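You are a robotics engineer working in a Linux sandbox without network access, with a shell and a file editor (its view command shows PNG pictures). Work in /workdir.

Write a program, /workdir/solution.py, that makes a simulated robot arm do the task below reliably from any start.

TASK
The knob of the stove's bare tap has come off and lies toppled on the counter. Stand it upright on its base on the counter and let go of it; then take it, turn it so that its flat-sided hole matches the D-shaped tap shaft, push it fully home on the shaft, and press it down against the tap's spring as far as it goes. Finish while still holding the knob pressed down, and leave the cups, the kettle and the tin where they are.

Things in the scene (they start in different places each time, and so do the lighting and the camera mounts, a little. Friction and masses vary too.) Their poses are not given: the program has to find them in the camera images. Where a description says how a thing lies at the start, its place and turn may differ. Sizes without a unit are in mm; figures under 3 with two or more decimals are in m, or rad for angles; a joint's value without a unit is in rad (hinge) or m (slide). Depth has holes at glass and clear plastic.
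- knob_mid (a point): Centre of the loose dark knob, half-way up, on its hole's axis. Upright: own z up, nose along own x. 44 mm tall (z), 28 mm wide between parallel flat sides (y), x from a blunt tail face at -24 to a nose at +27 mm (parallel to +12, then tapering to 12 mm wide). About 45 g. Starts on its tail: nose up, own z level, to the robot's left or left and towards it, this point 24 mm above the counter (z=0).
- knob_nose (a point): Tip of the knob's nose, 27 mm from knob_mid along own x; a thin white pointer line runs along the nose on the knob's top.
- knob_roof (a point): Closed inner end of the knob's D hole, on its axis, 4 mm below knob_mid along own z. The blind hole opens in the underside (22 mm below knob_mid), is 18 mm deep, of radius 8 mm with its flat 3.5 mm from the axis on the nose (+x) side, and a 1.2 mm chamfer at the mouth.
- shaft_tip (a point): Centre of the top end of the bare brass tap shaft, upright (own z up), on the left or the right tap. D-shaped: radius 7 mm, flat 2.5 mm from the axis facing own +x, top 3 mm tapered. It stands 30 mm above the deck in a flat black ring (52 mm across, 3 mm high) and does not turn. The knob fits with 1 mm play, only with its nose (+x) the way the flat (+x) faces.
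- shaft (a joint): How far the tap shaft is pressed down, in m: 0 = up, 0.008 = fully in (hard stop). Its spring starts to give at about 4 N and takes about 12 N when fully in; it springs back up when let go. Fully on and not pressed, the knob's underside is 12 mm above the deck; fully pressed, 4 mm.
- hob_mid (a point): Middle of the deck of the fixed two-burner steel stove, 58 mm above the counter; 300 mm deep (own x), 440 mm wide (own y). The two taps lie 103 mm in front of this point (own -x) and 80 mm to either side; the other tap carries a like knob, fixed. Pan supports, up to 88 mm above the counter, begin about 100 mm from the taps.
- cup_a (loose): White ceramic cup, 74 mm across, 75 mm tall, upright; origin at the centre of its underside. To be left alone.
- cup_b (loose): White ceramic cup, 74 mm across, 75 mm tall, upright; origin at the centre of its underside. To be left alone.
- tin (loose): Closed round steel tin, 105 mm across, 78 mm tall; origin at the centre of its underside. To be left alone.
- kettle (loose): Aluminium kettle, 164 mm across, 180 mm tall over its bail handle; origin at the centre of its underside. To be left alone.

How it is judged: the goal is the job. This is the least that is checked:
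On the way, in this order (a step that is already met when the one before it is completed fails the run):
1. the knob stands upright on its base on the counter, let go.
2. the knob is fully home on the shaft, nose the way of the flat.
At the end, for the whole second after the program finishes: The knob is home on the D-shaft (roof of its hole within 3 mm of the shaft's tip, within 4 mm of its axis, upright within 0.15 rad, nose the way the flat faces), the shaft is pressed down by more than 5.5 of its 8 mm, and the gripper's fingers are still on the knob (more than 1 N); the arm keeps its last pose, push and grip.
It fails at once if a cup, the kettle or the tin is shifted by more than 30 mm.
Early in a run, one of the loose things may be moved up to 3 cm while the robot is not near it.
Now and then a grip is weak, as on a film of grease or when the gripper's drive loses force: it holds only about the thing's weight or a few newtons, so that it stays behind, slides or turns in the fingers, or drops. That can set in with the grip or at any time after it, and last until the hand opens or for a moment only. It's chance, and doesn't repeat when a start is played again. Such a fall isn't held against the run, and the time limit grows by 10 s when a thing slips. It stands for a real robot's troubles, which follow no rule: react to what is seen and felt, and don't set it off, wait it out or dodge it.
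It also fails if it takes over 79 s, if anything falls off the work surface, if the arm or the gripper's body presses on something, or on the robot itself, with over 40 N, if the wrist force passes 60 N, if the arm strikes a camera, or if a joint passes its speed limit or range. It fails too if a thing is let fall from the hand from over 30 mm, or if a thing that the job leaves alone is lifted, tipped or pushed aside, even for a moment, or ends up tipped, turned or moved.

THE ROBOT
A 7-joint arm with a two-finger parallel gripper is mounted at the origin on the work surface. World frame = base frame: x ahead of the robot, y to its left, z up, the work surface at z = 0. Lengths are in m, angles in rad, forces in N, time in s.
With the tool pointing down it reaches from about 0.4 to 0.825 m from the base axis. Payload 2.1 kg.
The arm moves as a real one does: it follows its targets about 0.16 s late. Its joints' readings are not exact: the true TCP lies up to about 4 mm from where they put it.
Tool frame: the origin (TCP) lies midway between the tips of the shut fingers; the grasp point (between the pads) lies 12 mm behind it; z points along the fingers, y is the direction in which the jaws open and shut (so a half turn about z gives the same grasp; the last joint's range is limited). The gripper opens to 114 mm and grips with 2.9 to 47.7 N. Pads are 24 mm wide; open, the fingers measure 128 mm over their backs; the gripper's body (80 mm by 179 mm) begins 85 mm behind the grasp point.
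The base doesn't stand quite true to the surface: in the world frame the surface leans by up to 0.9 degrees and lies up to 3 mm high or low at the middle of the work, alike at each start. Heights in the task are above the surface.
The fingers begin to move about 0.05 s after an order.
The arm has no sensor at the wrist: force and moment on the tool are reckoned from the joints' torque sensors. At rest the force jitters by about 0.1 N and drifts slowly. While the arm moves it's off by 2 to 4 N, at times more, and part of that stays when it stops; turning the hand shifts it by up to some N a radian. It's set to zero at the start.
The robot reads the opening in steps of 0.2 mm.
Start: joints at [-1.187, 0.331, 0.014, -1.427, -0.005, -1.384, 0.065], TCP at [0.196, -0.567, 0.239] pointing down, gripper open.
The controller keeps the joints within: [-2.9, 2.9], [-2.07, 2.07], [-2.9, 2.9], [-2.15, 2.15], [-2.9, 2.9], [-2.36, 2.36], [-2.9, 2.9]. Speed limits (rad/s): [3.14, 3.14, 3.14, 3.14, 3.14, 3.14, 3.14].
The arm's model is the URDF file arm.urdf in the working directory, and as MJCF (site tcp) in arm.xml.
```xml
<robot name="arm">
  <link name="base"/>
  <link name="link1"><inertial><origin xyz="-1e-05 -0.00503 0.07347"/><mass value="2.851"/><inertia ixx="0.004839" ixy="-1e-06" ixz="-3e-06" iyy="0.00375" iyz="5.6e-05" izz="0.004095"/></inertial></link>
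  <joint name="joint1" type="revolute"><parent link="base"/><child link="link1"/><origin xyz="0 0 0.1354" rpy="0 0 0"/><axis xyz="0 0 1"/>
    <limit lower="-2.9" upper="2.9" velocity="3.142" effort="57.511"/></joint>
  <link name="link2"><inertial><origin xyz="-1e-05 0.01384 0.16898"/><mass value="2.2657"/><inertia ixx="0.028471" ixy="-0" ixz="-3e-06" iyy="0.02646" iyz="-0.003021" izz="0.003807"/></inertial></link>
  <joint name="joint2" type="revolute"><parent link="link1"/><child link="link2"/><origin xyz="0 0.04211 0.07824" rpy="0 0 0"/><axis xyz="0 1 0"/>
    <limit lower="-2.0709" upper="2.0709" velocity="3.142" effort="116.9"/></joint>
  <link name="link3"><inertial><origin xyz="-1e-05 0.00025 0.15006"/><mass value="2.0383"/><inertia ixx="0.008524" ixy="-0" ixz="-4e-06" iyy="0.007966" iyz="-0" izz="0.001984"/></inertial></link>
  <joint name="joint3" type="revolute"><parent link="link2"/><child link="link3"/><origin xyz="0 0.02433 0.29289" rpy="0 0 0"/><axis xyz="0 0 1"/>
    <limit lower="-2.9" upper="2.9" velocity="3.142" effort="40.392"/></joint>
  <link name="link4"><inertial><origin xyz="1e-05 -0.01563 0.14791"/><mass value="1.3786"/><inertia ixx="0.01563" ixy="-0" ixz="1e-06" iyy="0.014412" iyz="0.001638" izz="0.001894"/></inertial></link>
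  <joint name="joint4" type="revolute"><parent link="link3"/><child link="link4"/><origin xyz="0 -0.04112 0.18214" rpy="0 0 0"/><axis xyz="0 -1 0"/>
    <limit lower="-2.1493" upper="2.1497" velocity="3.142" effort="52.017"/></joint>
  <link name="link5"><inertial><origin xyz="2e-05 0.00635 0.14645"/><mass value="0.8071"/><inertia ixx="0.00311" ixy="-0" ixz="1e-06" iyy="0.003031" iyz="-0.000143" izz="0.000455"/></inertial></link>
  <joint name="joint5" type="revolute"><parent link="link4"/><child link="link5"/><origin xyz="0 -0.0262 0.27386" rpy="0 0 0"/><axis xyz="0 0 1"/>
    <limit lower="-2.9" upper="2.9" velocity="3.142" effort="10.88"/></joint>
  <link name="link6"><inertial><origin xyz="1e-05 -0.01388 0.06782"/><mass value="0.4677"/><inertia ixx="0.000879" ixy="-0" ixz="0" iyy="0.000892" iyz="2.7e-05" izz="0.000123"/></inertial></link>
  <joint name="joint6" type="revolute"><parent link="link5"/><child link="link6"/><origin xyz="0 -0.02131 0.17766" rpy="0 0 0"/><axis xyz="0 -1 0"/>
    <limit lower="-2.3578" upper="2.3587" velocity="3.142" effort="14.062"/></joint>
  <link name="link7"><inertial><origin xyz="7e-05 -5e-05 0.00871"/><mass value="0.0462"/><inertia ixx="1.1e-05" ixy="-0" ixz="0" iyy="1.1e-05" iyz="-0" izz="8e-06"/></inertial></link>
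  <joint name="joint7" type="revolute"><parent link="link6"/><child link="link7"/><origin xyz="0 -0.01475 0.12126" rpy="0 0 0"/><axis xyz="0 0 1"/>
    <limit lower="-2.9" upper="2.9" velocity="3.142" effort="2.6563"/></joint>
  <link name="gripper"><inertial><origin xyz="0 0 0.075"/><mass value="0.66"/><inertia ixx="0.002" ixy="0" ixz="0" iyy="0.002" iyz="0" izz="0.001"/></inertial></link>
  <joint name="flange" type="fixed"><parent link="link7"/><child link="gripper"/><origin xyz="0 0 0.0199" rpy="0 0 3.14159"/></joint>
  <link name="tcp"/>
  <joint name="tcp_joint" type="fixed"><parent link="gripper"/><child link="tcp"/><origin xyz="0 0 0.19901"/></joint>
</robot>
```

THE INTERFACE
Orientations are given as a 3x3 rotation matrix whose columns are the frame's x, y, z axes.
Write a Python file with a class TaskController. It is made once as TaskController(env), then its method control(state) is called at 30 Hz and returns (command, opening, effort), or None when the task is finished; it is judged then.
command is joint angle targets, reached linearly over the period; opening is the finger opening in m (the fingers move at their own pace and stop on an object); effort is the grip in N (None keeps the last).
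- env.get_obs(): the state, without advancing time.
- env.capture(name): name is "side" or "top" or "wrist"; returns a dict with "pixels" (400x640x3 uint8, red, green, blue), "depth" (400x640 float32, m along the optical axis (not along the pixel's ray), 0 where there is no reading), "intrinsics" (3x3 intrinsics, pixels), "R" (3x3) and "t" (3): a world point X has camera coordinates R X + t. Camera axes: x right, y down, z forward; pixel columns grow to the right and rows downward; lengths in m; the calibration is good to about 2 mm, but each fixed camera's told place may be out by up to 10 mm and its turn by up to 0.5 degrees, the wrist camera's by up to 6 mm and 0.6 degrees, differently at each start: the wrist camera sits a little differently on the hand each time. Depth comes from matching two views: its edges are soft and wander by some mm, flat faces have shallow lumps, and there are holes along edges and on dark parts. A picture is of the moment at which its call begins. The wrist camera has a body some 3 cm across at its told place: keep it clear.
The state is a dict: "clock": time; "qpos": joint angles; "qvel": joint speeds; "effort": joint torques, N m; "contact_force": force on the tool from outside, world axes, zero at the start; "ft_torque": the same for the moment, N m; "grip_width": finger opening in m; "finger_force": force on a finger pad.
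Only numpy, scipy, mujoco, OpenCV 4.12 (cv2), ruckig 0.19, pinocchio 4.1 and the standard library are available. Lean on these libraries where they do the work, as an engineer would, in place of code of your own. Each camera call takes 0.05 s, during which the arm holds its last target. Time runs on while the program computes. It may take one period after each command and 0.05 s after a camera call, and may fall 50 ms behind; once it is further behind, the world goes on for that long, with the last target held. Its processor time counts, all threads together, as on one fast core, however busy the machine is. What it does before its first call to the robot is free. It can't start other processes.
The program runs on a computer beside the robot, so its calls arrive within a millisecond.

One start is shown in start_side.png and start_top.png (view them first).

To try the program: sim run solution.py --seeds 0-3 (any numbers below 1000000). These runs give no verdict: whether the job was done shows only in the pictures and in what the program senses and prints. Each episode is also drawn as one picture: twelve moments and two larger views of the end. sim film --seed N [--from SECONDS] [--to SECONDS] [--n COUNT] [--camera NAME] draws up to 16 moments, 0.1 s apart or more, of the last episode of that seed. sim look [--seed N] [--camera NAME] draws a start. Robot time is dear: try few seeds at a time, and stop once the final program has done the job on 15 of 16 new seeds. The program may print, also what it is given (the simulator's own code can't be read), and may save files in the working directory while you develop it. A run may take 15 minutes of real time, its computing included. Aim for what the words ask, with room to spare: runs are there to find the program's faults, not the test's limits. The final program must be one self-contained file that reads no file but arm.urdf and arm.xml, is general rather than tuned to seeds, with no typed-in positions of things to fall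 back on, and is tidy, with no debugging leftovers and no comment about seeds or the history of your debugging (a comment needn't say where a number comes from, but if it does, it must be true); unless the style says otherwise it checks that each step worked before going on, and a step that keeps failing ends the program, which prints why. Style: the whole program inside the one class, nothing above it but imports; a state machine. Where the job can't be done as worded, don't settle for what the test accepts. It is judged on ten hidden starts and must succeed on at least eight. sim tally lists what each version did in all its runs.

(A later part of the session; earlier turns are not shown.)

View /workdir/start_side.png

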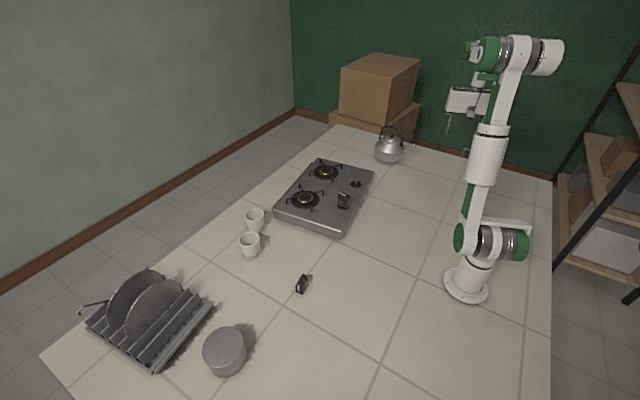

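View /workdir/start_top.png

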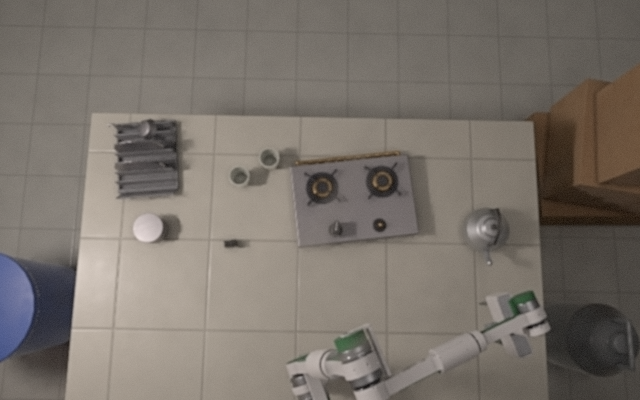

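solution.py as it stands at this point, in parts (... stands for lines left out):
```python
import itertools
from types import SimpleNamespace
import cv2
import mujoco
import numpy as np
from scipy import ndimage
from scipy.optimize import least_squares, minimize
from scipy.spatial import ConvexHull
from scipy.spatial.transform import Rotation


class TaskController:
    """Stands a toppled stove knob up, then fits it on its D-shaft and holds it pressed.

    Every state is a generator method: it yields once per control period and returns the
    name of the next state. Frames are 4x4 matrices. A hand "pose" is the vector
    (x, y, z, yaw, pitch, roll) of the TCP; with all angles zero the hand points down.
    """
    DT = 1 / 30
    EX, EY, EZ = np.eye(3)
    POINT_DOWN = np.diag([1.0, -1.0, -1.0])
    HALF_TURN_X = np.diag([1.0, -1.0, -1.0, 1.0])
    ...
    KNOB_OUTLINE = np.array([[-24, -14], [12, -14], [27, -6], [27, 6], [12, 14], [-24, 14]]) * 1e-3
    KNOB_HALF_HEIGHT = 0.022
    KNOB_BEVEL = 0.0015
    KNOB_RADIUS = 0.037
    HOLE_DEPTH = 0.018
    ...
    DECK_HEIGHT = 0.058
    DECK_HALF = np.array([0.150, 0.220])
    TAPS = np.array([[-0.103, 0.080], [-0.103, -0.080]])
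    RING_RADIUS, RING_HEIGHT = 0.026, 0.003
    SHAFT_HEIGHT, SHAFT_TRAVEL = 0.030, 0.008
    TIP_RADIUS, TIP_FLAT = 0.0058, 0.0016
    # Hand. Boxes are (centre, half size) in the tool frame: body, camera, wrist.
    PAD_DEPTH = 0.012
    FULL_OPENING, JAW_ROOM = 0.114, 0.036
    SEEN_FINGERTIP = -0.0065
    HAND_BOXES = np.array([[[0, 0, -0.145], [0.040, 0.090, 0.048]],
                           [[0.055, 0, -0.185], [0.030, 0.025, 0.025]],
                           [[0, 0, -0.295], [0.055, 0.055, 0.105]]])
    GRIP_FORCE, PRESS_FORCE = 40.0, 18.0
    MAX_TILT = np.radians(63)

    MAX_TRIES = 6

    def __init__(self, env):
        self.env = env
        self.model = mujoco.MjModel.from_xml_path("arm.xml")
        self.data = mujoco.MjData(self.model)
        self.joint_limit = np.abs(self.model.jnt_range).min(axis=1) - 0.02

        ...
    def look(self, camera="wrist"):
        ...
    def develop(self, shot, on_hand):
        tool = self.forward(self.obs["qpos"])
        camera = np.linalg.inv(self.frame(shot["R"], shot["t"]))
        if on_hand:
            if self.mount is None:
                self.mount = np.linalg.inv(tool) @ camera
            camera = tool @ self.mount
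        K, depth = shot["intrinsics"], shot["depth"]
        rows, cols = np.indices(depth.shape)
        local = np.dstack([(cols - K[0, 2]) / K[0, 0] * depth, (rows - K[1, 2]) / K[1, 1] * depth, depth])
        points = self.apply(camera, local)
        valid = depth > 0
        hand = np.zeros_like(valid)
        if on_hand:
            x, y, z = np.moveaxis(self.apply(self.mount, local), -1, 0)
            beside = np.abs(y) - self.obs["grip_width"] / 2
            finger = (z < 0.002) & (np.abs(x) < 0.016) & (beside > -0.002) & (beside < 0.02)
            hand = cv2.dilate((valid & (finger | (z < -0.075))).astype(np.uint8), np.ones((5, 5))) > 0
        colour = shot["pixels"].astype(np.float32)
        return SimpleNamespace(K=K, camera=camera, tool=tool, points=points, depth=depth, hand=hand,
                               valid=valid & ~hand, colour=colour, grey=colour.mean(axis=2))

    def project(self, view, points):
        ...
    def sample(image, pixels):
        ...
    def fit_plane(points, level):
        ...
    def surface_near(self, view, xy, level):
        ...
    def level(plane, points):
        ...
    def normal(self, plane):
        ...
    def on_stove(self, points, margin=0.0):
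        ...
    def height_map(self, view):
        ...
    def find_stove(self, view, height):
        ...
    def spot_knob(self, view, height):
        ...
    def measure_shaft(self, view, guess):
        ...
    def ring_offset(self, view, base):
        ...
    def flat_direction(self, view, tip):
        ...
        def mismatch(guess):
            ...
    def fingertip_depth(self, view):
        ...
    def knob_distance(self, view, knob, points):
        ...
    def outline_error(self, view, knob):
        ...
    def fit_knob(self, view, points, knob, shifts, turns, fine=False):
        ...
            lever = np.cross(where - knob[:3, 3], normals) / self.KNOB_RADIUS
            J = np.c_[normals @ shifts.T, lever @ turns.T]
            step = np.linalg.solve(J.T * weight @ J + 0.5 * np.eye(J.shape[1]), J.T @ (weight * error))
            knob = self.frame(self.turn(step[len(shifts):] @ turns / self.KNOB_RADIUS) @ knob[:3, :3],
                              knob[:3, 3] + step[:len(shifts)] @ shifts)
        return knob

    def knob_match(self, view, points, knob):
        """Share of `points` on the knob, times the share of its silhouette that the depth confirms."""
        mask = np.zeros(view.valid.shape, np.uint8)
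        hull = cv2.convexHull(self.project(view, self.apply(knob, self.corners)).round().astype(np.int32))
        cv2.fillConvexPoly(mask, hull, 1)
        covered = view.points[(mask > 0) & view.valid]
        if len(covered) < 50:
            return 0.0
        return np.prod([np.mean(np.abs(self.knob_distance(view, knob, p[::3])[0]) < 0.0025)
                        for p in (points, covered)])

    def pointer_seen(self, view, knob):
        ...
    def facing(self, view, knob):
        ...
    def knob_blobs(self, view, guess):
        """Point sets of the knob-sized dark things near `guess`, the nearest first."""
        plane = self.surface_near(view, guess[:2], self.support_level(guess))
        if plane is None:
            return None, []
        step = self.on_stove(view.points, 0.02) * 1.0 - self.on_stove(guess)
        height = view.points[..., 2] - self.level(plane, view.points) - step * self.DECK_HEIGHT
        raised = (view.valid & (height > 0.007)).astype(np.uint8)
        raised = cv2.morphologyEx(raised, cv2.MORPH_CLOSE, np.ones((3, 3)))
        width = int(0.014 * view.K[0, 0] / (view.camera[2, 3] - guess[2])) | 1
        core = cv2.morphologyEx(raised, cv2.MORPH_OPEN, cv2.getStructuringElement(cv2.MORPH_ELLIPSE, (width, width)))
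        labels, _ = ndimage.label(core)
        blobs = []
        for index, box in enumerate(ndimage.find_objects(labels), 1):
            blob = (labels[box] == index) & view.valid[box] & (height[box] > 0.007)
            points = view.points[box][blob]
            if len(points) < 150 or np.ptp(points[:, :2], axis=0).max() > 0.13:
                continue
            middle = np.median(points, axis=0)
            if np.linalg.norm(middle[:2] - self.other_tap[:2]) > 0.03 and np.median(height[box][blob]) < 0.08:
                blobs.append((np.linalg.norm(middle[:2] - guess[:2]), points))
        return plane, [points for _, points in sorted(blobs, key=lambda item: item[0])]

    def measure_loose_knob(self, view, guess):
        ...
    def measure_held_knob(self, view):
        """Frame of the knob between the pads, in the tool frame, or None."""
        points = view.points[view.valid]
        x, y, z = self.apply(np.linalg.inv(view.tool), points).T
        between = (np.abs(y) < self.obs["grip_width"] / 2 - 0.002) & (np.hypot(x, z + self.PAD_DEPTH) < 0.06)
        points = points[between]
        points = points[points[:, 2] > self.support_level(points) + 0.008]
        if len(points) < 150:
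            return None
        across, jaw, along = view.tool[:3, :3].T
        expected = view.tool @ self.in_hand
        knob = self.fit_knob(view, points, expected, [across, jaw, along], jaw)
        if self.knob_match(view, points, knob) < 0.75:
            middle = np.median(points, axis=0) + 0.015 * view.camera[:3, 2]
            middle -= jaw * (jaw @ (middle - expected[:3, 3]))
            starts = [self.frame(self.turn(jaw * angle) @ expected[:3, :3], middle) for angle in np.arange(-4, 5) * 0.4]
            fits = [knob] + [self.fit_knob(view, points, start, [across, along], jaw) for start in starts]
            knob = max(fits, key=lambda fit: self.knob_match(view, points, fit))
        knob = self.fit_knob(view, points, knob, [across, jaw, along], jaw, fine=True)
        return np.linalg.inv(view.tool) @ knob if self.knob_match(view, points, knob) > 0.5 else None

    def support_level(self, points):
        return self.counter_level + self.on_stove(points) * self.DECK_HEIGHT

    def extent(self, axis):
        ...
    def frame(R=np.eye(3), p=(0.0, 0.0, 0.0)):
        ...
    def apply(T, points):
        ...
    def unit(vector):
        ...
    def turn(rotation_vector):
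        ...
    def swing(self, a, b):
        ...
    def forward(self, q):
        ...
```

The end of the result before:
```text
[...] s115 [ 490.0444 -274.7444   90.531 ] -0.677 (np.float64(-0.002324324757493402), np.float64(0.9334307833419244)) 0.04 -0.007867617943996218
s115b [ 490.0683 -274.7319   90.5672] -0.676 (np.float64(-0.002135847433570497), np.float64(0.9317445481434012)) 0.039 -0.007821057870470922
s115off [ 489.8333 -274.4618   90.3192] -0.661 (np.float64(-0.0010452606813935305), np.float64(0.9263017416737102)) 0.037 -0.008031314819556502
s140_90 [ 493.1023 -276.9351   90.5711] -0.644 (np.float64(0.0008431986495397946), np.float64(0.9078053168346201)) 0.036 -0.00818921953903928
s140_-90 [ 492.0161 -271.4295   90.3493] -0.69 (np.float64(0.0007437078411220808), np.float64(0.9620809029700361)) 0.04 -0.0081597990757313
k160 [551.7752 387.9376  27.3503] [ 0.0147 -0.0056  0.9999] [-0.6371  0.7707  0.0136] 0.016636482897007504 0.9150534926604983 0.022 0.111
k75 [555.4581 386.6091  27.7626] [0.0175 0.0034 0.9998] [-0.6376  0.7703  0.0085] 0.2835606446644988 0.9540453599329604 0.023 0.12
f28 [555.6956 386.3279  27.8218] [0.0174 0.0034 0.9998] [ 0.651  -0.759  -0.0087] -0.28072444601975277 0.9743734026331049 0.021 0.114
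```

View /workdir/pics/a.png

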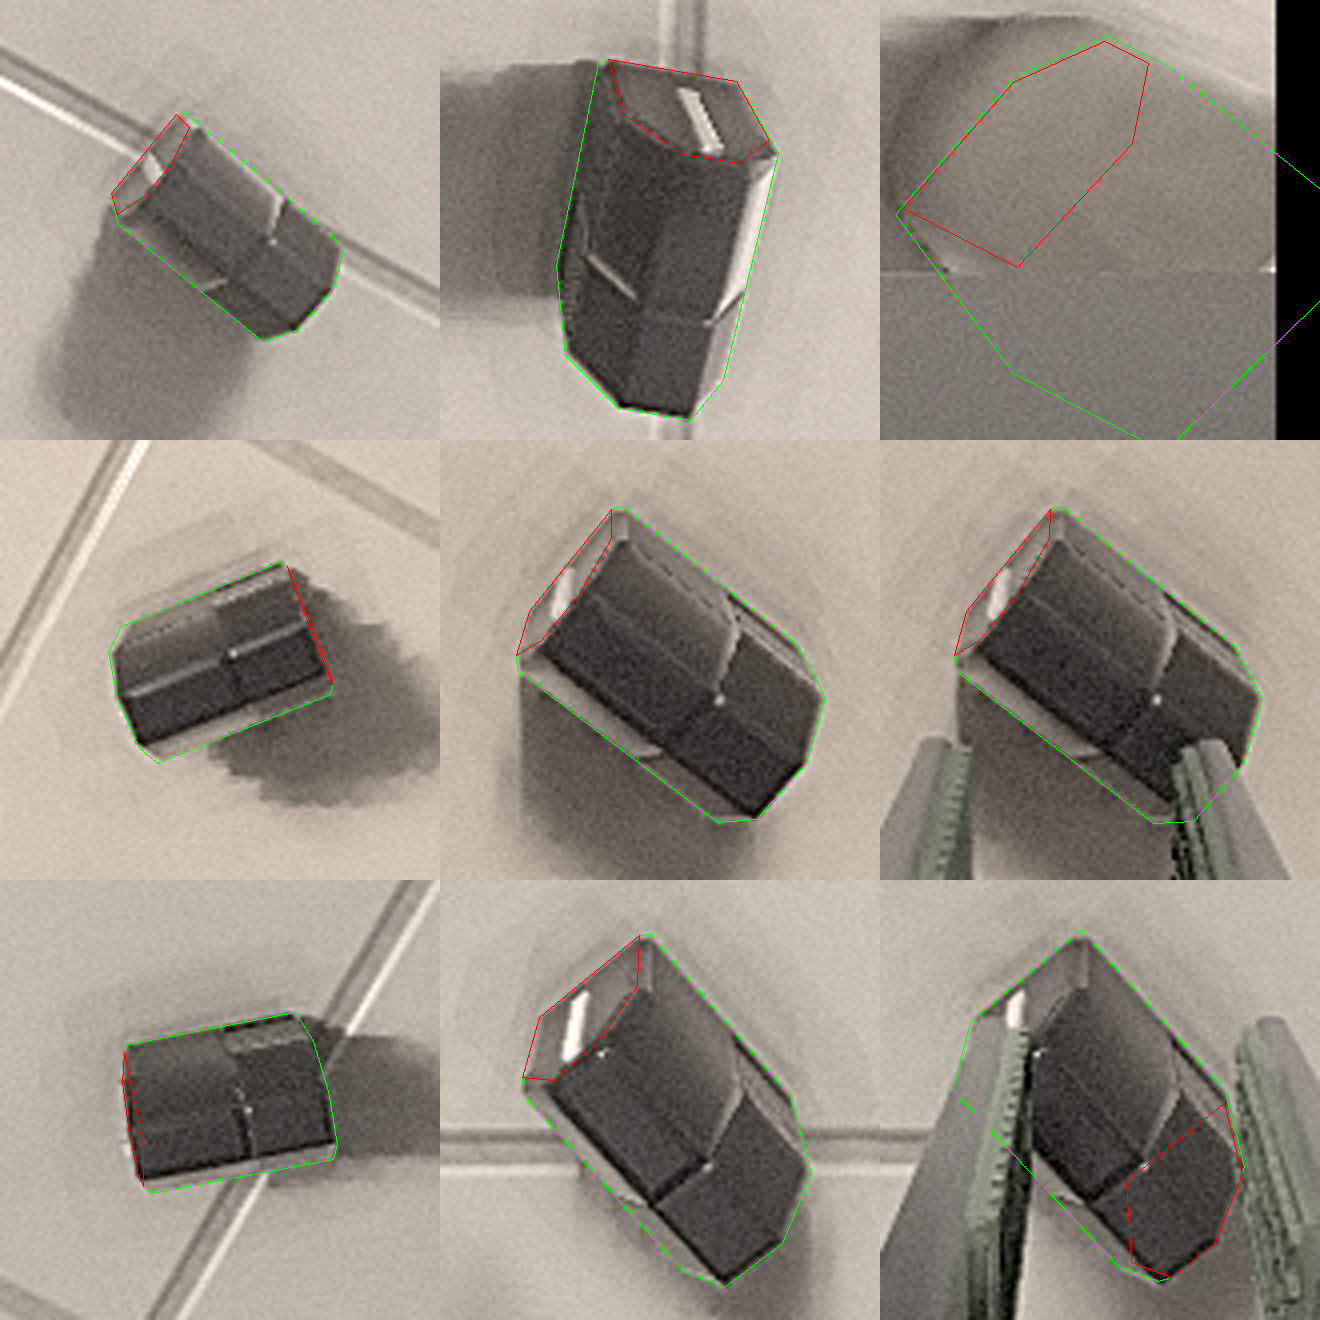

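```bash
cd /workdir; cat > dev/init.txt <<'E'

        self.obs = env.get_obs()
        self.q = np.array(self.obs["qpos"], float)
        self.pose = self.pose_of(self.forward(self.q))
        self.park = self.pose.copy()
        self.opening = self.FULL_OPENING

        self.mount = None                       # wrist camera in the tool frame
        self.top_shift = np.zeros(3)            # correction to the top camera's told place
        self.stove = self.stove_relief = self.shaft = self.bare_tap = self.other_tap = None
        self.counter = self.deck = None         # planes, see fit_plane
        self.scene = self.nearby = np.zeros((0, 3))     # obstacles: top camera, wrist camera
        self.knob = self.knob_guess = self.free_spot = None
        self.look_yaw = np.pi / 2 + 0.3         # the knob's top faces left at the start
        self.in_hand = None                     # knob in the tool frame while it is held
        self.put_pose = self.put_axis = None    # where and on which face to put the knob down
        self.has_stood = False
        self.force_zero = np.zeros(3)
        self.jams = 0

        self.visits = {}
        self.state = self.steps = None
        self.enter("survey")

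    # ------------------------------------------------------------------ state machine

    def control(self, state):
        self.obs = state
        try:
            if self.in_hand is not None:
                if state["grip_width"] < 0.005:
                    self.enter("dropped")
                elif state["grip_width"] > 0.024:
                    self.knob_guess = self.forward(state["qpos"])[:3, 3]
            while self.state != "done":
                try:
                    next(self.steps)
                    return self.q.copy(), self.opening, self.GRIP_FORCE
                except StopIteration as finished:
                    self.enter(finished.value)
        except RuntimeError as reason:
            self.report(f"giving up: {reason}")
        return None

    def enter(self, state):
        self.visits[state] = self.visits.get(state, 0) + 1
        if self.visits[state] > self.MAX_VISITS:
            raise RuntimeError(f"'{state}' was tried {self.MAX_VISITS} times without getting the job done")
        self.state = state
        if state != "done":
            self.steps = getattr(self, state)()

    def report(self, text):
        print(f"{self.obs['clock']:5.1f} s  {self.state}: {text}")

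    def retry(self, state, reason):
        self.report(reason)
        return state
E
cat > dev/states.txt <<'E'
    # ------------------------------------------------------------------ states

    def survey(self):
        """Find the stove, its bare tap, the knob and the obstacles with the top camera."""
        yield
        view = self.look("top")
        height = self.height_map(view)
        self.stove = self.find_stove(view, height)
        if self.stove is None:
            return self.retry("survey", "no stove in the top picture")
        self.stove_relief = np.where(self.on_stove(view.points, 0.04), height, 0.0)
        places = self.spot_knob(view, height)
        if not places:
            return self.retry("survey", "no knob in the top picture")
        self.knob_guess = places[0]
        taps = self.apply(self.stove, np.c_[self.TAPS, [self.SHAFT_HEIGHT] * 2])
        self.bare_tap, self.other_tap = sorted(taps, key=lambda tap: np.percentile(
            height[view.valid & (np.linalg.norm(view.points[..., :2] - tap[:2], axis=2) < 0.025)], 75))
        self.map_scene(view, height)
        return "calibrate"

    def calibrate(self):
        """Measure the shaft from two sides; their difference tells how the wrist camera sits."""
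        tap = self.bare_tap
        sights = []
        for side in (-1.4, 1.4):
            yield from self.travel(np.r_[tap + self.EZ * 0.04, np.arctan2(tap[1], tap[0]) + side, 0, 0])
            yield from self.settle()
            view = self.look()
            shaft = self.measure_shaft(view, tap)
            if shaft is None:
                return self.retry("calibrate", "the shaft is not to be seen")
            sights.append((view.tool, np.linalg.inv(view.tool) @ shaft))
        depth_error = self.fingertip_depth(view) - self.SEEN_FINGERTIP

        def correction(x):
            return self.frame(self.turn([x[0], x[1], 0.0]), [x[2], x[3], -depth_error])

        def disagreement(x):
            first, second = (tool @ correction(x) @ shaft for tool, shaft in sights)
            return (first - second)[:2, 2:].ravel()

        fix = correction(least_squares(disagreement, np.zeros(4)).x)
        first, second = (tool @ fix @ shaft for tool, shaft in sights)
        if np.linalg.norm(fix[:3, 3]) > 0.015 or first[:3, 0] @ second[:3, 0] < np.cos(0.15):
            return self.retry("calibrate", "the two views of the shaft disagree")
        self.mount = fix @ self.mount
        self.shaft = second
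        up = second[:3, 2]
        self.deck = np.r_[-up[:2], up @ second[:3, 3] - self.SHAFT_HEIGHT] / up[2]
        self.counter = self.deck - self.EZ * self.DECK_HEIGHT

        self.top_shift = np.r_[(second[:3, 3] - tap)[:2], 0.0]
        for places in (self.stove[:3, 3], self.other_tap, self.knob_guess, self.scene):
            places += self.top_shift
        self.free_spot = self.knob_guess[:2].copy()
        return "inspect"

    def inspect(self):
        """Measure how the loose knob lies and choose what to do with it."""
        self.opening = self.FULL_OPENING
        for rise in (0.11, 0.11, 0.20):
            yield from self.travel(self.viewpoint(self.knob_guess, self.look_yaw, rise))
            yield from self.settle()
            view = self.look()
            knob = self.measure_loose_knob(view, self.knob_guess)
            if knob is None:
                continue
            near = np.linalg.norm((knob[:3, 3] - self.knob_guess)[:2]) < 0.06
            self.knob_guess = knob[:3, 3].copy()
            if near and abs(self.facing(view, knob)) > 0.25:
                break
            # Only a clear view of an end face tells the top from the underside.
            end = np.arctan2(knob[1, 2], knob[0, 2])
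            if abs(knob[2, 2]) < 0.8:
                self.look_yaw += (end - self.look_yaw + np.pi / 2) % np.pi - np.pi / 2
        if knob is None:
            return self.retry("search", "the knob is not where it was expected")
        self.note_knob(view, knob)

        upright = knob[2, 2] > 0.99
        if upright and not self.on_stove(knob[:3, 3]) and self.gap_under(knob, self.counter) < 0.003:
            self.has_stood = True
        if self.has_stood and (upright or self.is_on_shaft(knob)) and self.top_grasp(knob) is not None:
            return "take"
        return "turn_over"

    def search(self):
        """Move the arm out of the way and find the knob with the top camera."""
        yield from self.travel(self.park)
        yield from self.settle()
        view = self.look("top")
        height = self.height_map(view)
        places = self.spot_knob(view, height)
        if not places:
            return self.retry("search", "no knob in the top picture")
        self.knob_guess = places[(self.visits["search"] - 1) % len(places)]
        self.map_scene(view, height)
        return "inspect"

    def turn_over(self):
        """Take the knob at a slant and swing it a quarter turn towards upright."""
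        grasp, width, self.put_pose, self.put_axis = self.plan_turn(self.knob)
        if not (yield from self.pick(grasp, width)):
            return "inspect"
        if not (yield from self.lift(0.03)):
            return "set_down"
        yield from self.travel(self.raised(self.put_pose, 0.03))
        return "set_down"

    def set_down(self):
        """Lower the held knob flat onto what is below it and let go."""
        yield from self.settle()
        view = self.look()
        seen = self.measure_held_knob(view)
        if seen is not None:
            self.in_hand = seen
        place = (view.tool @ self.in_hand)[:3, 3]
        plane = self.surface_near(view, place[:2], self.support_level(place))
        if plane is None:
            plane = self.deck if self.on_stove(place) else self.counter
        if seen is None:
            self.report("the knob is not clearly seen in the hand, lowering it by feel")
            pose = self.raised(self.pose, 0.003 - self.fingertip_gap(self.pose, plane))
        else:
            pose = self.resting_pose(view.tool @ seen, plane)
            yield from self.glide(self.raised(pose, min(0.006, self.pose[2] - pose[2])), pace=0.6)
            yield from self.settle(0.003)
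        yield from self.feel_down(self.pose[2] - pose[2] + 0.001, 0.015, 5.0)
        yield from self.release()
        return "inspect"

    def take(self):
        """Grip the upright knob from above across its flat sides."""
        grasp = self.top_grasp(self.knob)
        self.opening = self.FULL_OPENING
        yield from self.travel(self.raised(grasp, self.HOVER))
        yield from self.settle()
        view = self.look()
        knob = self.measure_loose_knob(view, self.knob_guess)
        if knob is None or np.abs(knob - self.knob)[:3].max() > 0.15:
            return self.retry("inspect", "the knob does not stand as it did")
        self.note_knob(view, knob)
        grasp = self.top_grasp(knob)
        if grasp is None or not (yield from self.pick(grasp, 2 * self.extent(self.EY))):
            return "inspect"
        if self.is_on_shaft(knob):
            yield from self.zero_force()
            return "press"
        self.put_axis = self.EZ
        if not self.on_stove(knob[:3, 3]):
            self.put_pose = grasp
        return "align" if (yield from self.lift(0.03)) else "set_down"

    def align(self):
        """See the held knob and the shaft in one picture, then bring the hole over the shaft."""
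        above = self.hand_at_shaft(-0.012)
        aside = above.copy()
        aside[:2] -= 0.052 * np.array([np.cos(above[3]), np.sin(above[3])])
        yield from self.travel(aside)
        yield from self.settle()
        view = self.look()
        shaft = self.measure_shaft(view, self.shaft[:3, 3])
        seen = self.measure_held_knob(view)
        if seen is None:
            return self.retry("put_back", "the knob is not clearly seen in the hand")
        self.in_hand = seen
        if -seen[2, 2] < np.cos(0.2) or abs(seen[0, 3]) > 0.008 or not -0.014 < seen[2, 3] < 0.004:
            return self.retry("put_back", "the knob has slipped in the fingers")
        if shaft is None or shaft[:3, 0] @ self.shaft[:3, 0] < np.cos(0.2):
            return self.retry("align", "the shaft is not clearly seen")
        self.shaft = shaft
        yield from self.glide(self.hand_at_shaft(-0.010), self.hand_at_shaft(-0.004), pace=0.6)
        yield from self.zero_force()
        return "insert"

    def insert(self):
        """Slide the knob down the shaft, giving way sideways, until its roof is about to land."""
        blocked = yield from self.feel_down(self.HOLE_DEPTH - 0.003 - self.depth_on_shaft(), 0.014, 9.0, give=True)
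        if not blocked or self.depth_on_shaft() > self.HOLE_DEPTH - 0.005:
            return "press"
        yield from self.withdraw()
        self.jams += 1
        return self.retry("align" if self.jams % 2 else "put_back", "the knob did not go onto the shaft")

    def press(self):
        """Push the shaft down to its stop and settle at the pressing force."""
        bottom = self.HOLE_DEPTH + self.SHAFT_TRAVEL
        yield from self.feel_down(bottom - self.depth_on_shaft(), 0.012, self.PRESS_FORCE, give=True)
        steady = 0
        for _ in range(int(5 / self.DT)):
            shortfall = self.PRESS_FORCE - self.force()[2]
            steady = steady + 1 if abs(shortfall) < 2.0 else 0
            if steady > 8 or self.depth_on_shaft() > bottom + 0.005:
                break
            self.nudge(np.clip(0.0003 * shortfall, -0.004, 0.004), give=True)
            yield
        return "confirm"

    def confirm(self):
        """Check by sight and by feel that the knob is home, down and firmly held."""
        view = self.look()
        seen = self.measure_held_knob(view)
        deck = self.surface_near(view, self.shaft[:2, 3], self.level(self.deck, self.shaft[:3, 3]))
        if seen is None or deck is None:
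            yield from self.withdraw()
            return self.retry("align", "the knob is not clearly seen on the shaft")
        knob = view.tool @ seen
        gap = self.gap_under(knob, deck)
        yield from self.wait(0.2)
        push = self.force()[2]
        home_gap = self.SHAFT_HEIGHT - self.HOLE_DEPTH - self.SHAFT_TRAVEL
        self.report(f"knob {gap * 1e3:.1f} mm above the deck, pushed with {push:.1f} N")
        if abs(gap - home_gap) < 0.002 and push > self.PRESS_FORCE - 4 and self.obs["finger_force"] > 5:
            return "done"
        if gap < self.SHAFT_HEIGHT - self.SHAFT_TRAVEL - 0.004:
            yield from self.glide(self.raised(self.pose, max(0.0, home_gap + self.SHAFT_TRAVEL - gap)), pace=0.5)
            yield from self.release()
            return self.retry("inspect", "the knob is on the shaft but not held down, gripping anew")
        self.in_hand = seen
        yield from self.withdraw()
        return self.retry("put_back", "the knob is not on the shaft")

    def put_back(self):
        """Carry a badly held knob back to its place on the counter."""
        yield from self.travel(self.raised(self.put_pose, 0.045))
        return "set_down"

    def dropped(self):
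        """The fingers have shut on nothing: get clear and let the knob come to rest."""
        self.in_hand = None
        self.report("the knob has left the hand")
        yield from self.glide(self.raised(self.pose, 0.04))
        self.opening = self.FULL_OPENING
        yield from self.wait(0.4)
        self.look_yaw = self.pose[3]
        return "inspect"

    # ------------------------------------------------------------------ actions

    def pick(self, grasp, width):
        """Come down on the knob and shut the fingers; True if they hold something of its width."""
        self.opening = width + self.JAW_ROOM
        self.look_yaw = grasp[3]
        hover = self.raised(grasp, self.HOVER)
        yield from self.travel(hover)
        yield from self.settle(0.003)
        arrived = yield from self.glide(grasp, pace=0.5, force_limit=12.0)
        if arrived:
            yield from self.settle()
            self.opening = 0.0
            for _ in range(int(1.2 / self.DT)):
                yield
                if self.obs["finger_force"] > 0.7 * self.GRIP_FORCE:
                    break
            yield from self.wait(0.1)
            if abs(self.obs["grip_width"] - width) < 0.004:
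                self.in_hand = np.linalg.inv(self.frame_of(grasp)) @ self.knob
                self.in_hand[1, 3] = 0.0
                return True
        self.report("the fingers did not shut on the knob" if arrived else "something is in the fingers' way")
        self.opening = width + self.JAW_ROOM
        yield from self.wait(0.4)
        yield from self.glide(hover)
        return False

    def lift(self, height):
        """Raise the hand; True if the knob came along without slipping."""
        yield from self.glide(self.raised(self.pose, height), pace=0.7)
        yield from self.settle(0.002)
        seen = self.measure_held_knob(self.look())
        if seen is not None:
            slip = np.linalg.inv(self.in_hand) @ seen
            self.in_hand = seen
            if np.linalg.norm(slip[:3, 3]) < 0.008 and np.linalg.norm(cv2.Rodrigues(slip[:3, :3])[0]) < 0.25:
                return True
        self.report("the knob did not come up with the hand")
        self.put_axis = None
        return False

    def release(self):
        """Open the fingers and draw the hand straight up."""
        self.knob_guess = (self.frame_of(self.pose) @ self.in_hand)[:3, 3]
        self.in_hand = None
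        self.opening = self.obs["grip_width"] + self.JAW_ROOM
        self.look_yaw = self.pose[3]
        yield from self.wait(0.4)
        yield from self.glide(self.raised(self.pose, self.HOVER))

    def withdraw(self):
        """Pull the knob straight up until it is clear of the shaft."""
        yield from self.glide(self.raised(self.pose, self.depth_on_shaft() + 0.012), pace=0.5)

    def note_knob(self, view, knob):
        """Keep the knob's frame, and the surface and the obstacles seen around it."""
        self.knob, self.knob_guess = knob, knob[:3, 3].copy()
        if not self.on_stove(self.knob_guess):
            plane = self.surface_near(view, knob[:2, 3], self.level(self.counter, self.knob_guess))
            self.counter = self.counter if plane is None else plane
        masked = cv2.dilate((self.silhouette(view, knob) | view.hand).view(np.uint8), np.ones((11, 11)))
        points = view.points[view.valid & (masked == 0)]
        self.nearby = self.thin(points[points[:, 2] > self.level(self.counter, points) + 0.015], 8)

    def map_scene(self, view, height):
        """Keep everything that the top camera sees standing about, but for the arm and the knob."""
        arm = ndimage.binary_dilation(height > 0.23, iterations=5)
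        solid = view.valid & ~arm & (height > 0.025)
        points = np.c_[view.points[solid][:, :2], height[solid]]
        self.scene = self.thin(points[np.linalg.norm(points[:, :2] - self.knob_guess[:2], axis=1) > 0.05], 2)

    @staticmethod
    def thin(points, least):
        """One point for each 10 mm cell that holds at least `least` of them."""
        cells = np.floor(points / 0.01).astype(np.int64) @ [1_000_000, 1_000, 1]
        _, first, count = np.unique(cells, return_index=True, return_counts=True)
        return points[first[count >= least]]

    # ------------------------------------------------------------------ planning

    def viewpoint(self, place, yaw, rise):
        """A pose from which the wrist camera sees `place` obliquely, between the open fingers."""
        for turn, offset in itertools.product((0, 0.5, -0.5, np.pi), (0.04, 0.0, -0.04)):
            heading = np.array([np.cos(yaw + turn), np.sin(yaw + turn), 0.0])
            position = np.r_[place[:2], self.support_level(place) + rise] + offset * heading
            pose = self.pose_of(self.frame(self.turn(self.EZ * (yaw + turn)) @ self.POINT_DOWN, position))
            if self.reachable(pose) and self.clearance(pose) > 0.02:
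                return pose
        raise RuntimeError("the knob lies out of reach")

    def grip_frame(self, point, approach, jaw):
        """Tool frame with its grasp point at `point`."""
        return self.frame(np.c_[np.cross(jaw, approach), jaw, approach], point + approach * self.PAD_DEPTH)

    def top_grasp(self, knob):
        """The nearer of the two grasps from above that also work on the shaft, or None."""
        options = []
        for jaw in (self.EY, -self.EY):
            grip = self.grip_frame(np.array([-0.001, 0.0, 0.004]), -self.EZ, jaw)
            here, there = self.pose_of(knob @ grip), self.pose_of(self.shaft @ grip)
            there[2] += self.KNOB_HALF_HEIGHT
            if self.reachable(here) and self.reachable(there, 0.2) and self.clearance(here) > 0.015:
                options.append((abs(here[3] - self.pose[3]) + 0.5 * abs(there[3] - here[3]), here))
        return min(options, key=lambda option: option[0])[1] if options else None

    def plan_turn(self, knob):
        """Grasp, its width, the pose to put the knob down in, and the knob's axis that then points up."""
        index = np.abs(knob[2, :3]).argmax()
        up_now = np.eye(3)[index] * np.sign(knob[2, index])
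        jaw = self.EX if index == 1 else self.EY
        up_next = self.EX if up_now[2] < 0 else self.EZ
        width = self.extent(jaw) + self.extent(-jaw)
        point = jaw * (self.extent(jaw) - width / 2)
        point += sum(up * max(0.004, 0.023 - self.extent(-up)) for up in np.unique([up_now, up_next], axis=0))
        upright = self.swing(knob[:3, :3] @ up_next, self.normal(self.counter)) @ knob[:3, :3]
        spots = self.free_spots(knob[:2, 3])

        for margin in (0.035, 0.02, 0.008):
            options = []
            for slant, side in itertools.product(np.radians([45, 38, 52, 31, 59]), (1, -1)):
                approach = -self.unit(np.cos(slant) * up_now + np.sin(slant) * up_next)
                grip = self.grip_frame(point, approach, side * jaw)
                grasp = self.pose_of(knob @ grip)
                if not (self.usable(grasp, margin) and self.fingers_free(grasp, width + self.JAW_ROOM)):
                    continue
                effort = abs(slant - np.pi / 4) + 0.05 * abs(grasp[3] - self.pose[3])
                for spot, yaw in itertools.product(spots, np.radians([0, 45, -45, 90, -90, 135, -135, 180])):
                    cost = effort + 0.15 * abs(yaw) + 3 * np.linalg.norm(spot - knob[:2, 3])
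                    options.append((cost, grasp, grip, spot, yaw))
            for _, grasp, grip, spot, yaw in sorted(options, key=lambda option: option[0])[:600]:
                goal = self.frame(self.turn(self.normal(self.counter) * yaw) @ upright,
                                  [*spot, self.level(self.counter, spot) + self.extent(-up_next)])
                put = self.pose_of(goal @ grip)
                if self.usable(put, margin) and (up_next[2] == 0 or self.top_grasp(goal) is not None):
                    return grasp, width, put, up_next
        raise RuntimeError("there is no room to turn the knob over")

    def free_spots(self, here):
        """Places on the counter with room around them and well within reach."""
        grid = self.free_spot + 0.05 * np.array(list(itertools.product(range(-3, 4), repeat=2)))
        obstacles = np.r_[self.scene, self.nearby][:, :2]
        return [spot for spot in [here, *grid] if 0.5 < np.linalg.norm(spot) < 0.74 and not self.on_stove(spot, 0.08)
                and np.linalg.norm(obstacles - spot, axis=1).min() > 0.085]

    def resting_pose(self, knob, plane):
        """Hand pose in which the held knob lies flat on `plane`, on the wanted face if that can be."""
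        axes = sorted([self.EX, self.EZ, -self.EZ, self.EY, -self.EY], key=lambda axis: -knob[2, :3] @ axis)
        if self.put_axis is not None and knob[2, :3] @ self.put_axis > 0.5:
            axes.insert(0, self.put_axis)
        for axis in axes[:2]:
            goal = self.frame(self.swing(knob[:3, :3] @ axis, self.normal(plane)) @ knob[:3, :3], knob[:3, 3])
            pose = self.pose_of(goal @ np.linalg.inv(self.in_hand))
            pose = self.raised(pose, -min(self.gap_under(goal, plane), self.fingertip_gap(pose, plane) - 0.003))
            if abs(pose[3] - self.pose[3]) < 1.0 and self.usable(pose, 0.005):
                return pose
        return self.raised(self.pose, -min(self.gap_under(knob, plane), self.fingertip_gap(self.pose, plane) - 0.003))

    def gap_under(self, knob, plane):
        corners = self.apply(knob, self.corners)
        return (corners[:, 2] - self.level(plane, corners)).min()

    def fingertip_gap(self, pose, plane):
        tips = self.apply(self.frame_of(pose), np.array([[0.012, 0, 0], [-0.012, 0, 0]]))
        return (tips[:, 2] - self.level(plane, tips)).min()

    def is_on_shaft(self, knob):
        mouth = self.apply(np.linalg.inv(self.shaft) @ knob, -self.EZ * self.KNOB_HALF_HEIGHT)
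        return np.hypot(*mouth[:2]) < 0.006 and mouth[2] < -0.005 and knob[:3, 0] @ self.shaft[:3, 0] > 0.9

    def hand_at_shaft(self, depth):
        """Hand pose that has the held knob in line with the shaft, its mouth `depth` below the tip."""
        knob = self.shaft @ self.frame(p=self.EZ * (self.KNOB_HALF_HEIGHT - depth))
        return self.pose_of(knob @ np.linalg.inv(self.in_hand))

    def depth_on_shaft(self):
        """How far the held knob's mouth is below the level of the unpressed shaft's tip."""
        knob = np.linalg.inv(self.shaft) @ self.forward(self.obs["qpos"]) @ self.in_hand
        return self.KNOB_HALF_HEIGHT - knob[2, 3]

    def usable(self, pose, margin):
        return (np.cos(pose[4]) * np.cos(pose[5]) > np.cos(self.MAX_TILT) and self.clearance(pose) > margin
                and self.reachable(pose) and self.reachable(self.raised(pose, self.HOVER)))

    def clearance(self, pose):
        """Distance of the gripper's body, its camera and the wrist from the counter and the obstacles."""
        tool = self.frame_of(pose)
        centres, halves = self.HAND_BOXES[:, 0], self.HAND_BOXES[:, 1]
        lowest = (self.apply(tool, centres)[:, 2] - halves @ np.abs(tool[2, :3])).min()
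        points = self.apply(np.linalg.inv(tool), np.r_[self.scene, self.nearby])
        points = points[(np.abs(points[:, :2]) < 0.15).all(axis=1) & (points[:, 2] < -0.04)]
        outside = np.maximum(np.abs(points[:, None] - centres) - halves, 0.0)
        return np.linalg.norm(outside, axis=2).min(initial=min(lowest, 0.055))

    def fingers_free(self, pose, opening):
        x, y, z = self.apply(np.linalg.inv(self.frame_of(pose)), self.nearby).T
        return not np.any((np.abs(x) < 0.015) & (np.abs(np.abs(y) - opening / 2 - 0.004) < 0.008) & (z < 0.0))

    def reachable(self, pose, margin=0.08):
        q = self.solve(pose)
        return q is not None and (np.abs(q) < self.joint_limit - margin).all() and q[3] < -0.3 and q[5] < -0.3

    # ------------------------------------------------------------------ moving

    def wait(self, seconds):
        for _ in range(round(seconds / self.DT)):
            yield

    def settle(self, tolerance=0.0007):
        """Wait until the hand has caught up with its target."""
        for _ in range(int(1 / self.DT)):
            error = self.forward(self.obs["qpos"]) - self.forward(self.q)
            if np.linalg.norm(error[:3, 3]) < tolerance and np.abs(error[:3, :3]).max() < 8 * tolerance:
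                return
            yield

    def travel(self, goal):
        """Go to `goal`, crossing over at a height that clears whatever stands in between."""
        line = np.linspace(self.pose, goal, 14)
        held = self.in_hand is not None
        reach = 0.055 if held else max(self.opening, self.obs["grip_width"]) / 2 + 0.025
        obstacles = np.r_[self.scene, self.nearby]
        under = np.linalg.norm(obstacles[:, None, :2] - line[:, :2], axis=2) < reach
        floor = np.where(under, obstacles[:, 2:], -1.0).max(axis=0) + (0.04 if held else 0.025)
        margin = min(0.02, self.clearance(self.pose), self.clearance(goal)) - 0.002
        lowest = min(self.pose[2], goal[2])
        for level in np.arange(lowest, 0.35, 0.015):
            start, end = (np.r_[pose[:2], max(pose[2], level), pose[3:]] for pose in (self.pose, goal))
            line = np.linspace(start, end, len(line))
            if (line[:, 2] > floor).all() and all(self.clearance(pose) > margin for pose in line):
                yield from self.glide(start, end, goal, pace=0.8 if held else 1.0)
                return
        raise RuntimeError("there is no clear way for the hand")

    def glide(self, *poses, pace=1.0, force_limit=np.inf):
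        """Move through `poses` in straight, slightly overlapping minimum-jerk strokes.
        Returns False if an upward force of `force_limit` stopped the hand."""
        origin, force_zero = self.pose.copy(), self.obs["contact_force"][2]
        strokes, previous, q, end, last = [], origin, self.q, 0.0, 0.0
        for pose in poses:
            if np.abs(pose - previous).max() < 1e-4:
                continue
            q_next = self.solve(pose)
            if q_next is None:
                raise RuntimeError("the hand cannot reach its goal")
            length, sweep = np.linalg.norm((pose - previous)[:3]), np.abs(q_next - q).max()
            duration = max(length / 0.35, 1.9 * np.sqrt(length), sweep / 1.2, 0.9 * np.sqrt(sweep)) / pace
            begin = end - 0.3 * min(duration, last)
            strokes.append((begin, duration, pose - previous))
            previous, q, end, last = pose, q_next, begin + duration, duration
        for time in np.arange(1, np.ceil(end / self.DT) + 1) * self.DT:
            shares = [np.clip((time - begin) / duration, 0, 1) for begin, duration, _ in strokes]
            self.command(origin + sum(s ** 3 * (10 - 15 * s + 6 * s * s) * stroke[2] for s, stroke in zip(shares, strokes)))
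            yield
            if self.obs["contact_force"][2] - force_zero > force_limit:
                self.halt()
                return False
        return True

    def feel_down(self, distance, speed, force_limit, give=False):
        """Creep down by `distance`; True if an upward force of `force_limit` stopped the hand.
        With `give`, the hand yields sideways and forces count from the last zero_force."""
        if not give:
            self.force_zero = np.array(self.obs["contact_force"])
        steps = max(0, int(np.ceil(distance / (speed * self.DT))))
        for step in range(steps + 5):
            if self.force()[2] > force_limit:
                self.halt()
                return True
            self.nudge(distance / (steps * self.DT) if step < steps else 0.0, give)
            yield
        return False

    def nudge(self, speed, give):
        """One period's move down at `speed`, away from any sideways force if `give`."""
        velocity = -speed * self.normal(self.deck)
        if give:
            side = self.force()[:2]
            velocity[:2] += self.unit(side) * np.clip(0.0006 * (np.linalg.norm(side) - 3.0), 0.0, 0.004)
        self.command(self.pose + np.r_[velocity * self.DT, 0, 0, 0])

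    def halt(self):
        """Put the target's height where the hand is, so that it does not press on as it catches up."""
        self.command(self.raised(self.pose, self.forward(self.obs["qpos"])[2, 3] - self.pose[2]))

    def zero_force(self):
        yield from self.settle(0.0004)
        readings = []
        for _ in range(4):
            yield
            readings.append(self.obs["contact_force"])
        self.force_zero = np.mean(readings, axis=0)

    def force(self):
        return self.obs["contact_force"] - self.force_zero

    def command(self, pose):
        q = self.solve(pose, self.q)
        if q is None or (np.abs(q) > self.joint_limit).any():
            raise RuntimeError("the hand's path leaves the arm's range")
        most = 2.8 * self.DT
        self.pose, self.q = pose, self.q + np.clip(q - self.q, -most, most)

    def solve(self, pose, seed=None):
        """Elbow-up joint angles for a hand pose, with joint 3 left where it starts; None if there are none."""
        azimuth = np.arctan2(pose[1], pose[0])
        q = np.array([azimuth, 0.5, self.q[2], -1.4, 0, -1.3, azimuth - pose[3]]) if seed is None else seed.copy()
        goal, J = self.frame_of(pose), np.zeros((6, 7))
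        for _ in range(40):
            tool = self.forward(q)
            error = np.r_[(goal - tool)[:3, 3], cv2.Rodrigues(goal[:3, :3] @ tool[:3, :3].T)[0].ravel()]
            if np.abs(error).max() < 2e-5:
                return q
            mujoco.mj_comPos(self.model, self.data)
            mujoco.mj_jacSite(self.model, self.data, J[:3], J[3:], self.model.site("tcp").id)
            J[:, 2] = 0.0
            step = J.T @ np.linalg.solve(J @ J.T + 1e-5 * np.eye(6), error)
            q += step / max(1.0, np.abs(step).max() / 0.3)
        return None

E
python - <<'E'
s=open('/workdir/solution.py').read()
s=s.replace('#@INIT\n',open('/workdir/dev/init.txt').read()).replace('#@STATES\n',open('/workdir/dev/states.txt').read())
s=s.replace("    MAX_TRIES = 6\n","    HOVER = 0.06\n\n    MAX_VISITS = 8\n").replace("np.radians(63)\n\n","np.radians(66)\n").replace("40.0, 18.0","40.0, 20.0").replace("-0.0065","-0.007")
s=s.replace("""            camera = tool @ self.mount
""","""            camera = tool @ self.mount
        else:
            camera[:3, 3] += self.top_shift
""")
s=s.replace('''    def knob_match(self, view, points, knob):
        """Share of `points` on the knob, times the share of its silhouette that the depth confirms."""
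        mask = np.zeros(view.valid.shape, np.uint8)
        hull = cv2.convexHull(self.project(view, self.apply(knob, self.corners)).round().astype(np.int32))
        cv2.fillConvexPoly(mask, hull, 1)
        covered = view.points[(mask > 0) & view.valid]
''','''    def silhouette(self, view, knob):
        hull = cv2.convexHull(self.project(view, self.apply(knob, self.corners)).round().astype(np.int32))
        return cv2.fillConvexPoly(np.zeros(view.valid.shape, np.uint8), hull, 1) > 0

    def knob_match(self, view, points, knob):
        """Share of `points` on the knob, times the share of its silhouette that the depth confirms."""
        covered = view.points[self.silhouette(view, knob) & view.valid]
''')
s=s.replace('''        blobs = []
''','''        bright = np.median(view.grey[view.valid & (np.abs(height) < 0.007)])
        blobs = []
''').replace('''            middle = np.median(points, axis=0)
            if np.linalg.norm(middle[:2] - self.other_tap[:2]) > 0.03 and np.median(height[box][blob]) < 0.08:
''','''            middle = np.median(points, axis=0)
            dark = np.percentile(view.grey[box][blob], 25) < 0.7 * bright
            if dark and np.median(height[box][blob]) < 0.08 and np.linalg.norm((middle - self.other_tap)[:2]) > 0.03:
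''')
s=s.replace("return self.counter_level + self.on_stove(points) * self.DECK_HEIGHT","return np.where(self.on_stove(points), self.level(self.deck, points), self.level(self.counter, points))")
s+='''
    def frame_of(self, pose):
        return self.frame(Rotation.from_euler("ZYX", pose[3:]).as_matrix() @ self.POINT_DOWN, pose[:3])

    def pose_of(self, tool):
        """Pose of a tool frame, its yaw taken within half a turn of the direction from the base."""
        yaw, pitch, roll = Rotation.from_matrix(tool[:3, :3] @ self.POINT_DOWN).as_euler("ZYX")
        azimuth = np.arctan2(tool[1, 3], tool[0, 3])
        return np.r_[tool[:3, 3], azimuth + (yaw - azimuth + np.pi) % (2 * np.pi) - np.pi, pitch, roll]

    @staticmethod
    def raised(pose, height):
        return pose + [0, 0, height, 0, 0, 0]
'''
open('/workdir/solution.py','w').write(s)
E
cat > dev/mk.py <<'E'
# builds an instrumented copy of the solution
import sys
s=open('/workdir/solution.py').read().replace('class TaskController:','class Base:')
s+='''
import pickle, time as _t
class TaskController(Base):
    def __init__(s, env):
        s.L=[]; s.V=[]; s.ev=[]
        super().__init__(env)
    def enter(s, st):
        s.ev.append(f"{st}@{s.obs['clock']:.1f}"); super().enter(st)
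    def develop(s, shot, on_hand):
        v=super().develop(shot,on_hand)
        s.V.append(dict(shot=shot,on_hand=on_hand,state=s.state,vars={k:(x.copy() if hasattr(x,'copy') else x) for k,x in s.__dict__.items() if k not in ('L','V','ev','env','model','data','steps')}))
        return v
    def measure_held_knob(s,v):
        r=super().measure_held_knob(v); s.V[-1]['held']=r
        if r is not None:
            d=np.linalg.inv(s.in_hand)@r; s.ev.append(f"[held d={np.round((r-s.in_hand)[:3,3]*1e3,1)} a={np.linalg.norm(cv2.Rodrigues(d[:3,:3])[0]):.3f}]")
        return r
    def measure_loose_knob(s,v,g):
        r=super().measure_loose_knob(v,g); s.V[-1]['loose']=r; return r
    def measure_shaft(s,v,g):
        r=super().measure_shaft(v,g); s.V[-1]['shaft']=r
        if r is not None and s.shaft is not None: s.ev.append(f"[shaft d={np.round((r-s.shaft)[:3,3]*1e3,1)} yaw={np.arctan2(r[1,0],r[0,0]):.3f}/{np.arctan2(s.shaft[1,0],s.shaft[0,0]):.3f}]")
        return r
    def control(s, st):
        try: r=super().control(st)
        except Exception:
            import traceback; print(traceback.format_exc()); r=None
        s.L.append(dict(st=st,state=s.state,pose=s.pose.copy(),q=s.q.copy(),F=s.force(),open=s.opening,depth=s.depth_on_shaft() if s.in_hand is not None else None))
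        if r is None or (st['clock']>76 and not hasattr(s,'dumped')):
            s.dumped=1
            name=f"r_{int(_t.time())%100000}_{int(abs(s.bare_tap[0])*1e5)%10000}"
            print(name,' '.join(s.ev)); pickle.dump((s.L,s.V),open(f'/workdir/data/{name}.pk','wb'))
        return r
'''
if len(sys.argv)>1: s+=open(sys.argv[1]).read()
open('/workdir/dev/dbg.py','w').write(s)
E
python dev/mk.py; sim run dev/dbg.py --seeds 0
```

```text
seed 0: ran (35.11 s, 0.06 s of it while the program computed)
  peaks (forces smoothed over 0.04 s; joint_speed as a share of its limit): {'wrist_N': 17.88, 'joint_speed': 0.92}
  printed:
     33.8 s  confirm: knob 3.8 mm above the deck, pushed with 18.5 N
    r_17554_273 survey@0.0 calibrate@0.0 inspect@4.2 turn_over@7.2 [held d=[-0.8  0.1 -0.8] a=0.014] set_down@14.5 [held d=[ 0.5  0.  -0. ] a=0.010] inspect@17.0 take@18.6 [held d=[-0.4  0.  -0.1] a=0.005] align@22.4 [shaft d=[-0.   0.3 -0.1] yaw=-0.678/-0.657] [held d=[ 0.  -0.  -0.1] a=0.002] insert@28.3 press@29.8 confirm@33.6 [held d=[ 0.2  0.3 -0.1] a=0.011] done@33.8
seed 0 drawn, picture: /workdir/pics/film_10_0.png
1 run
```

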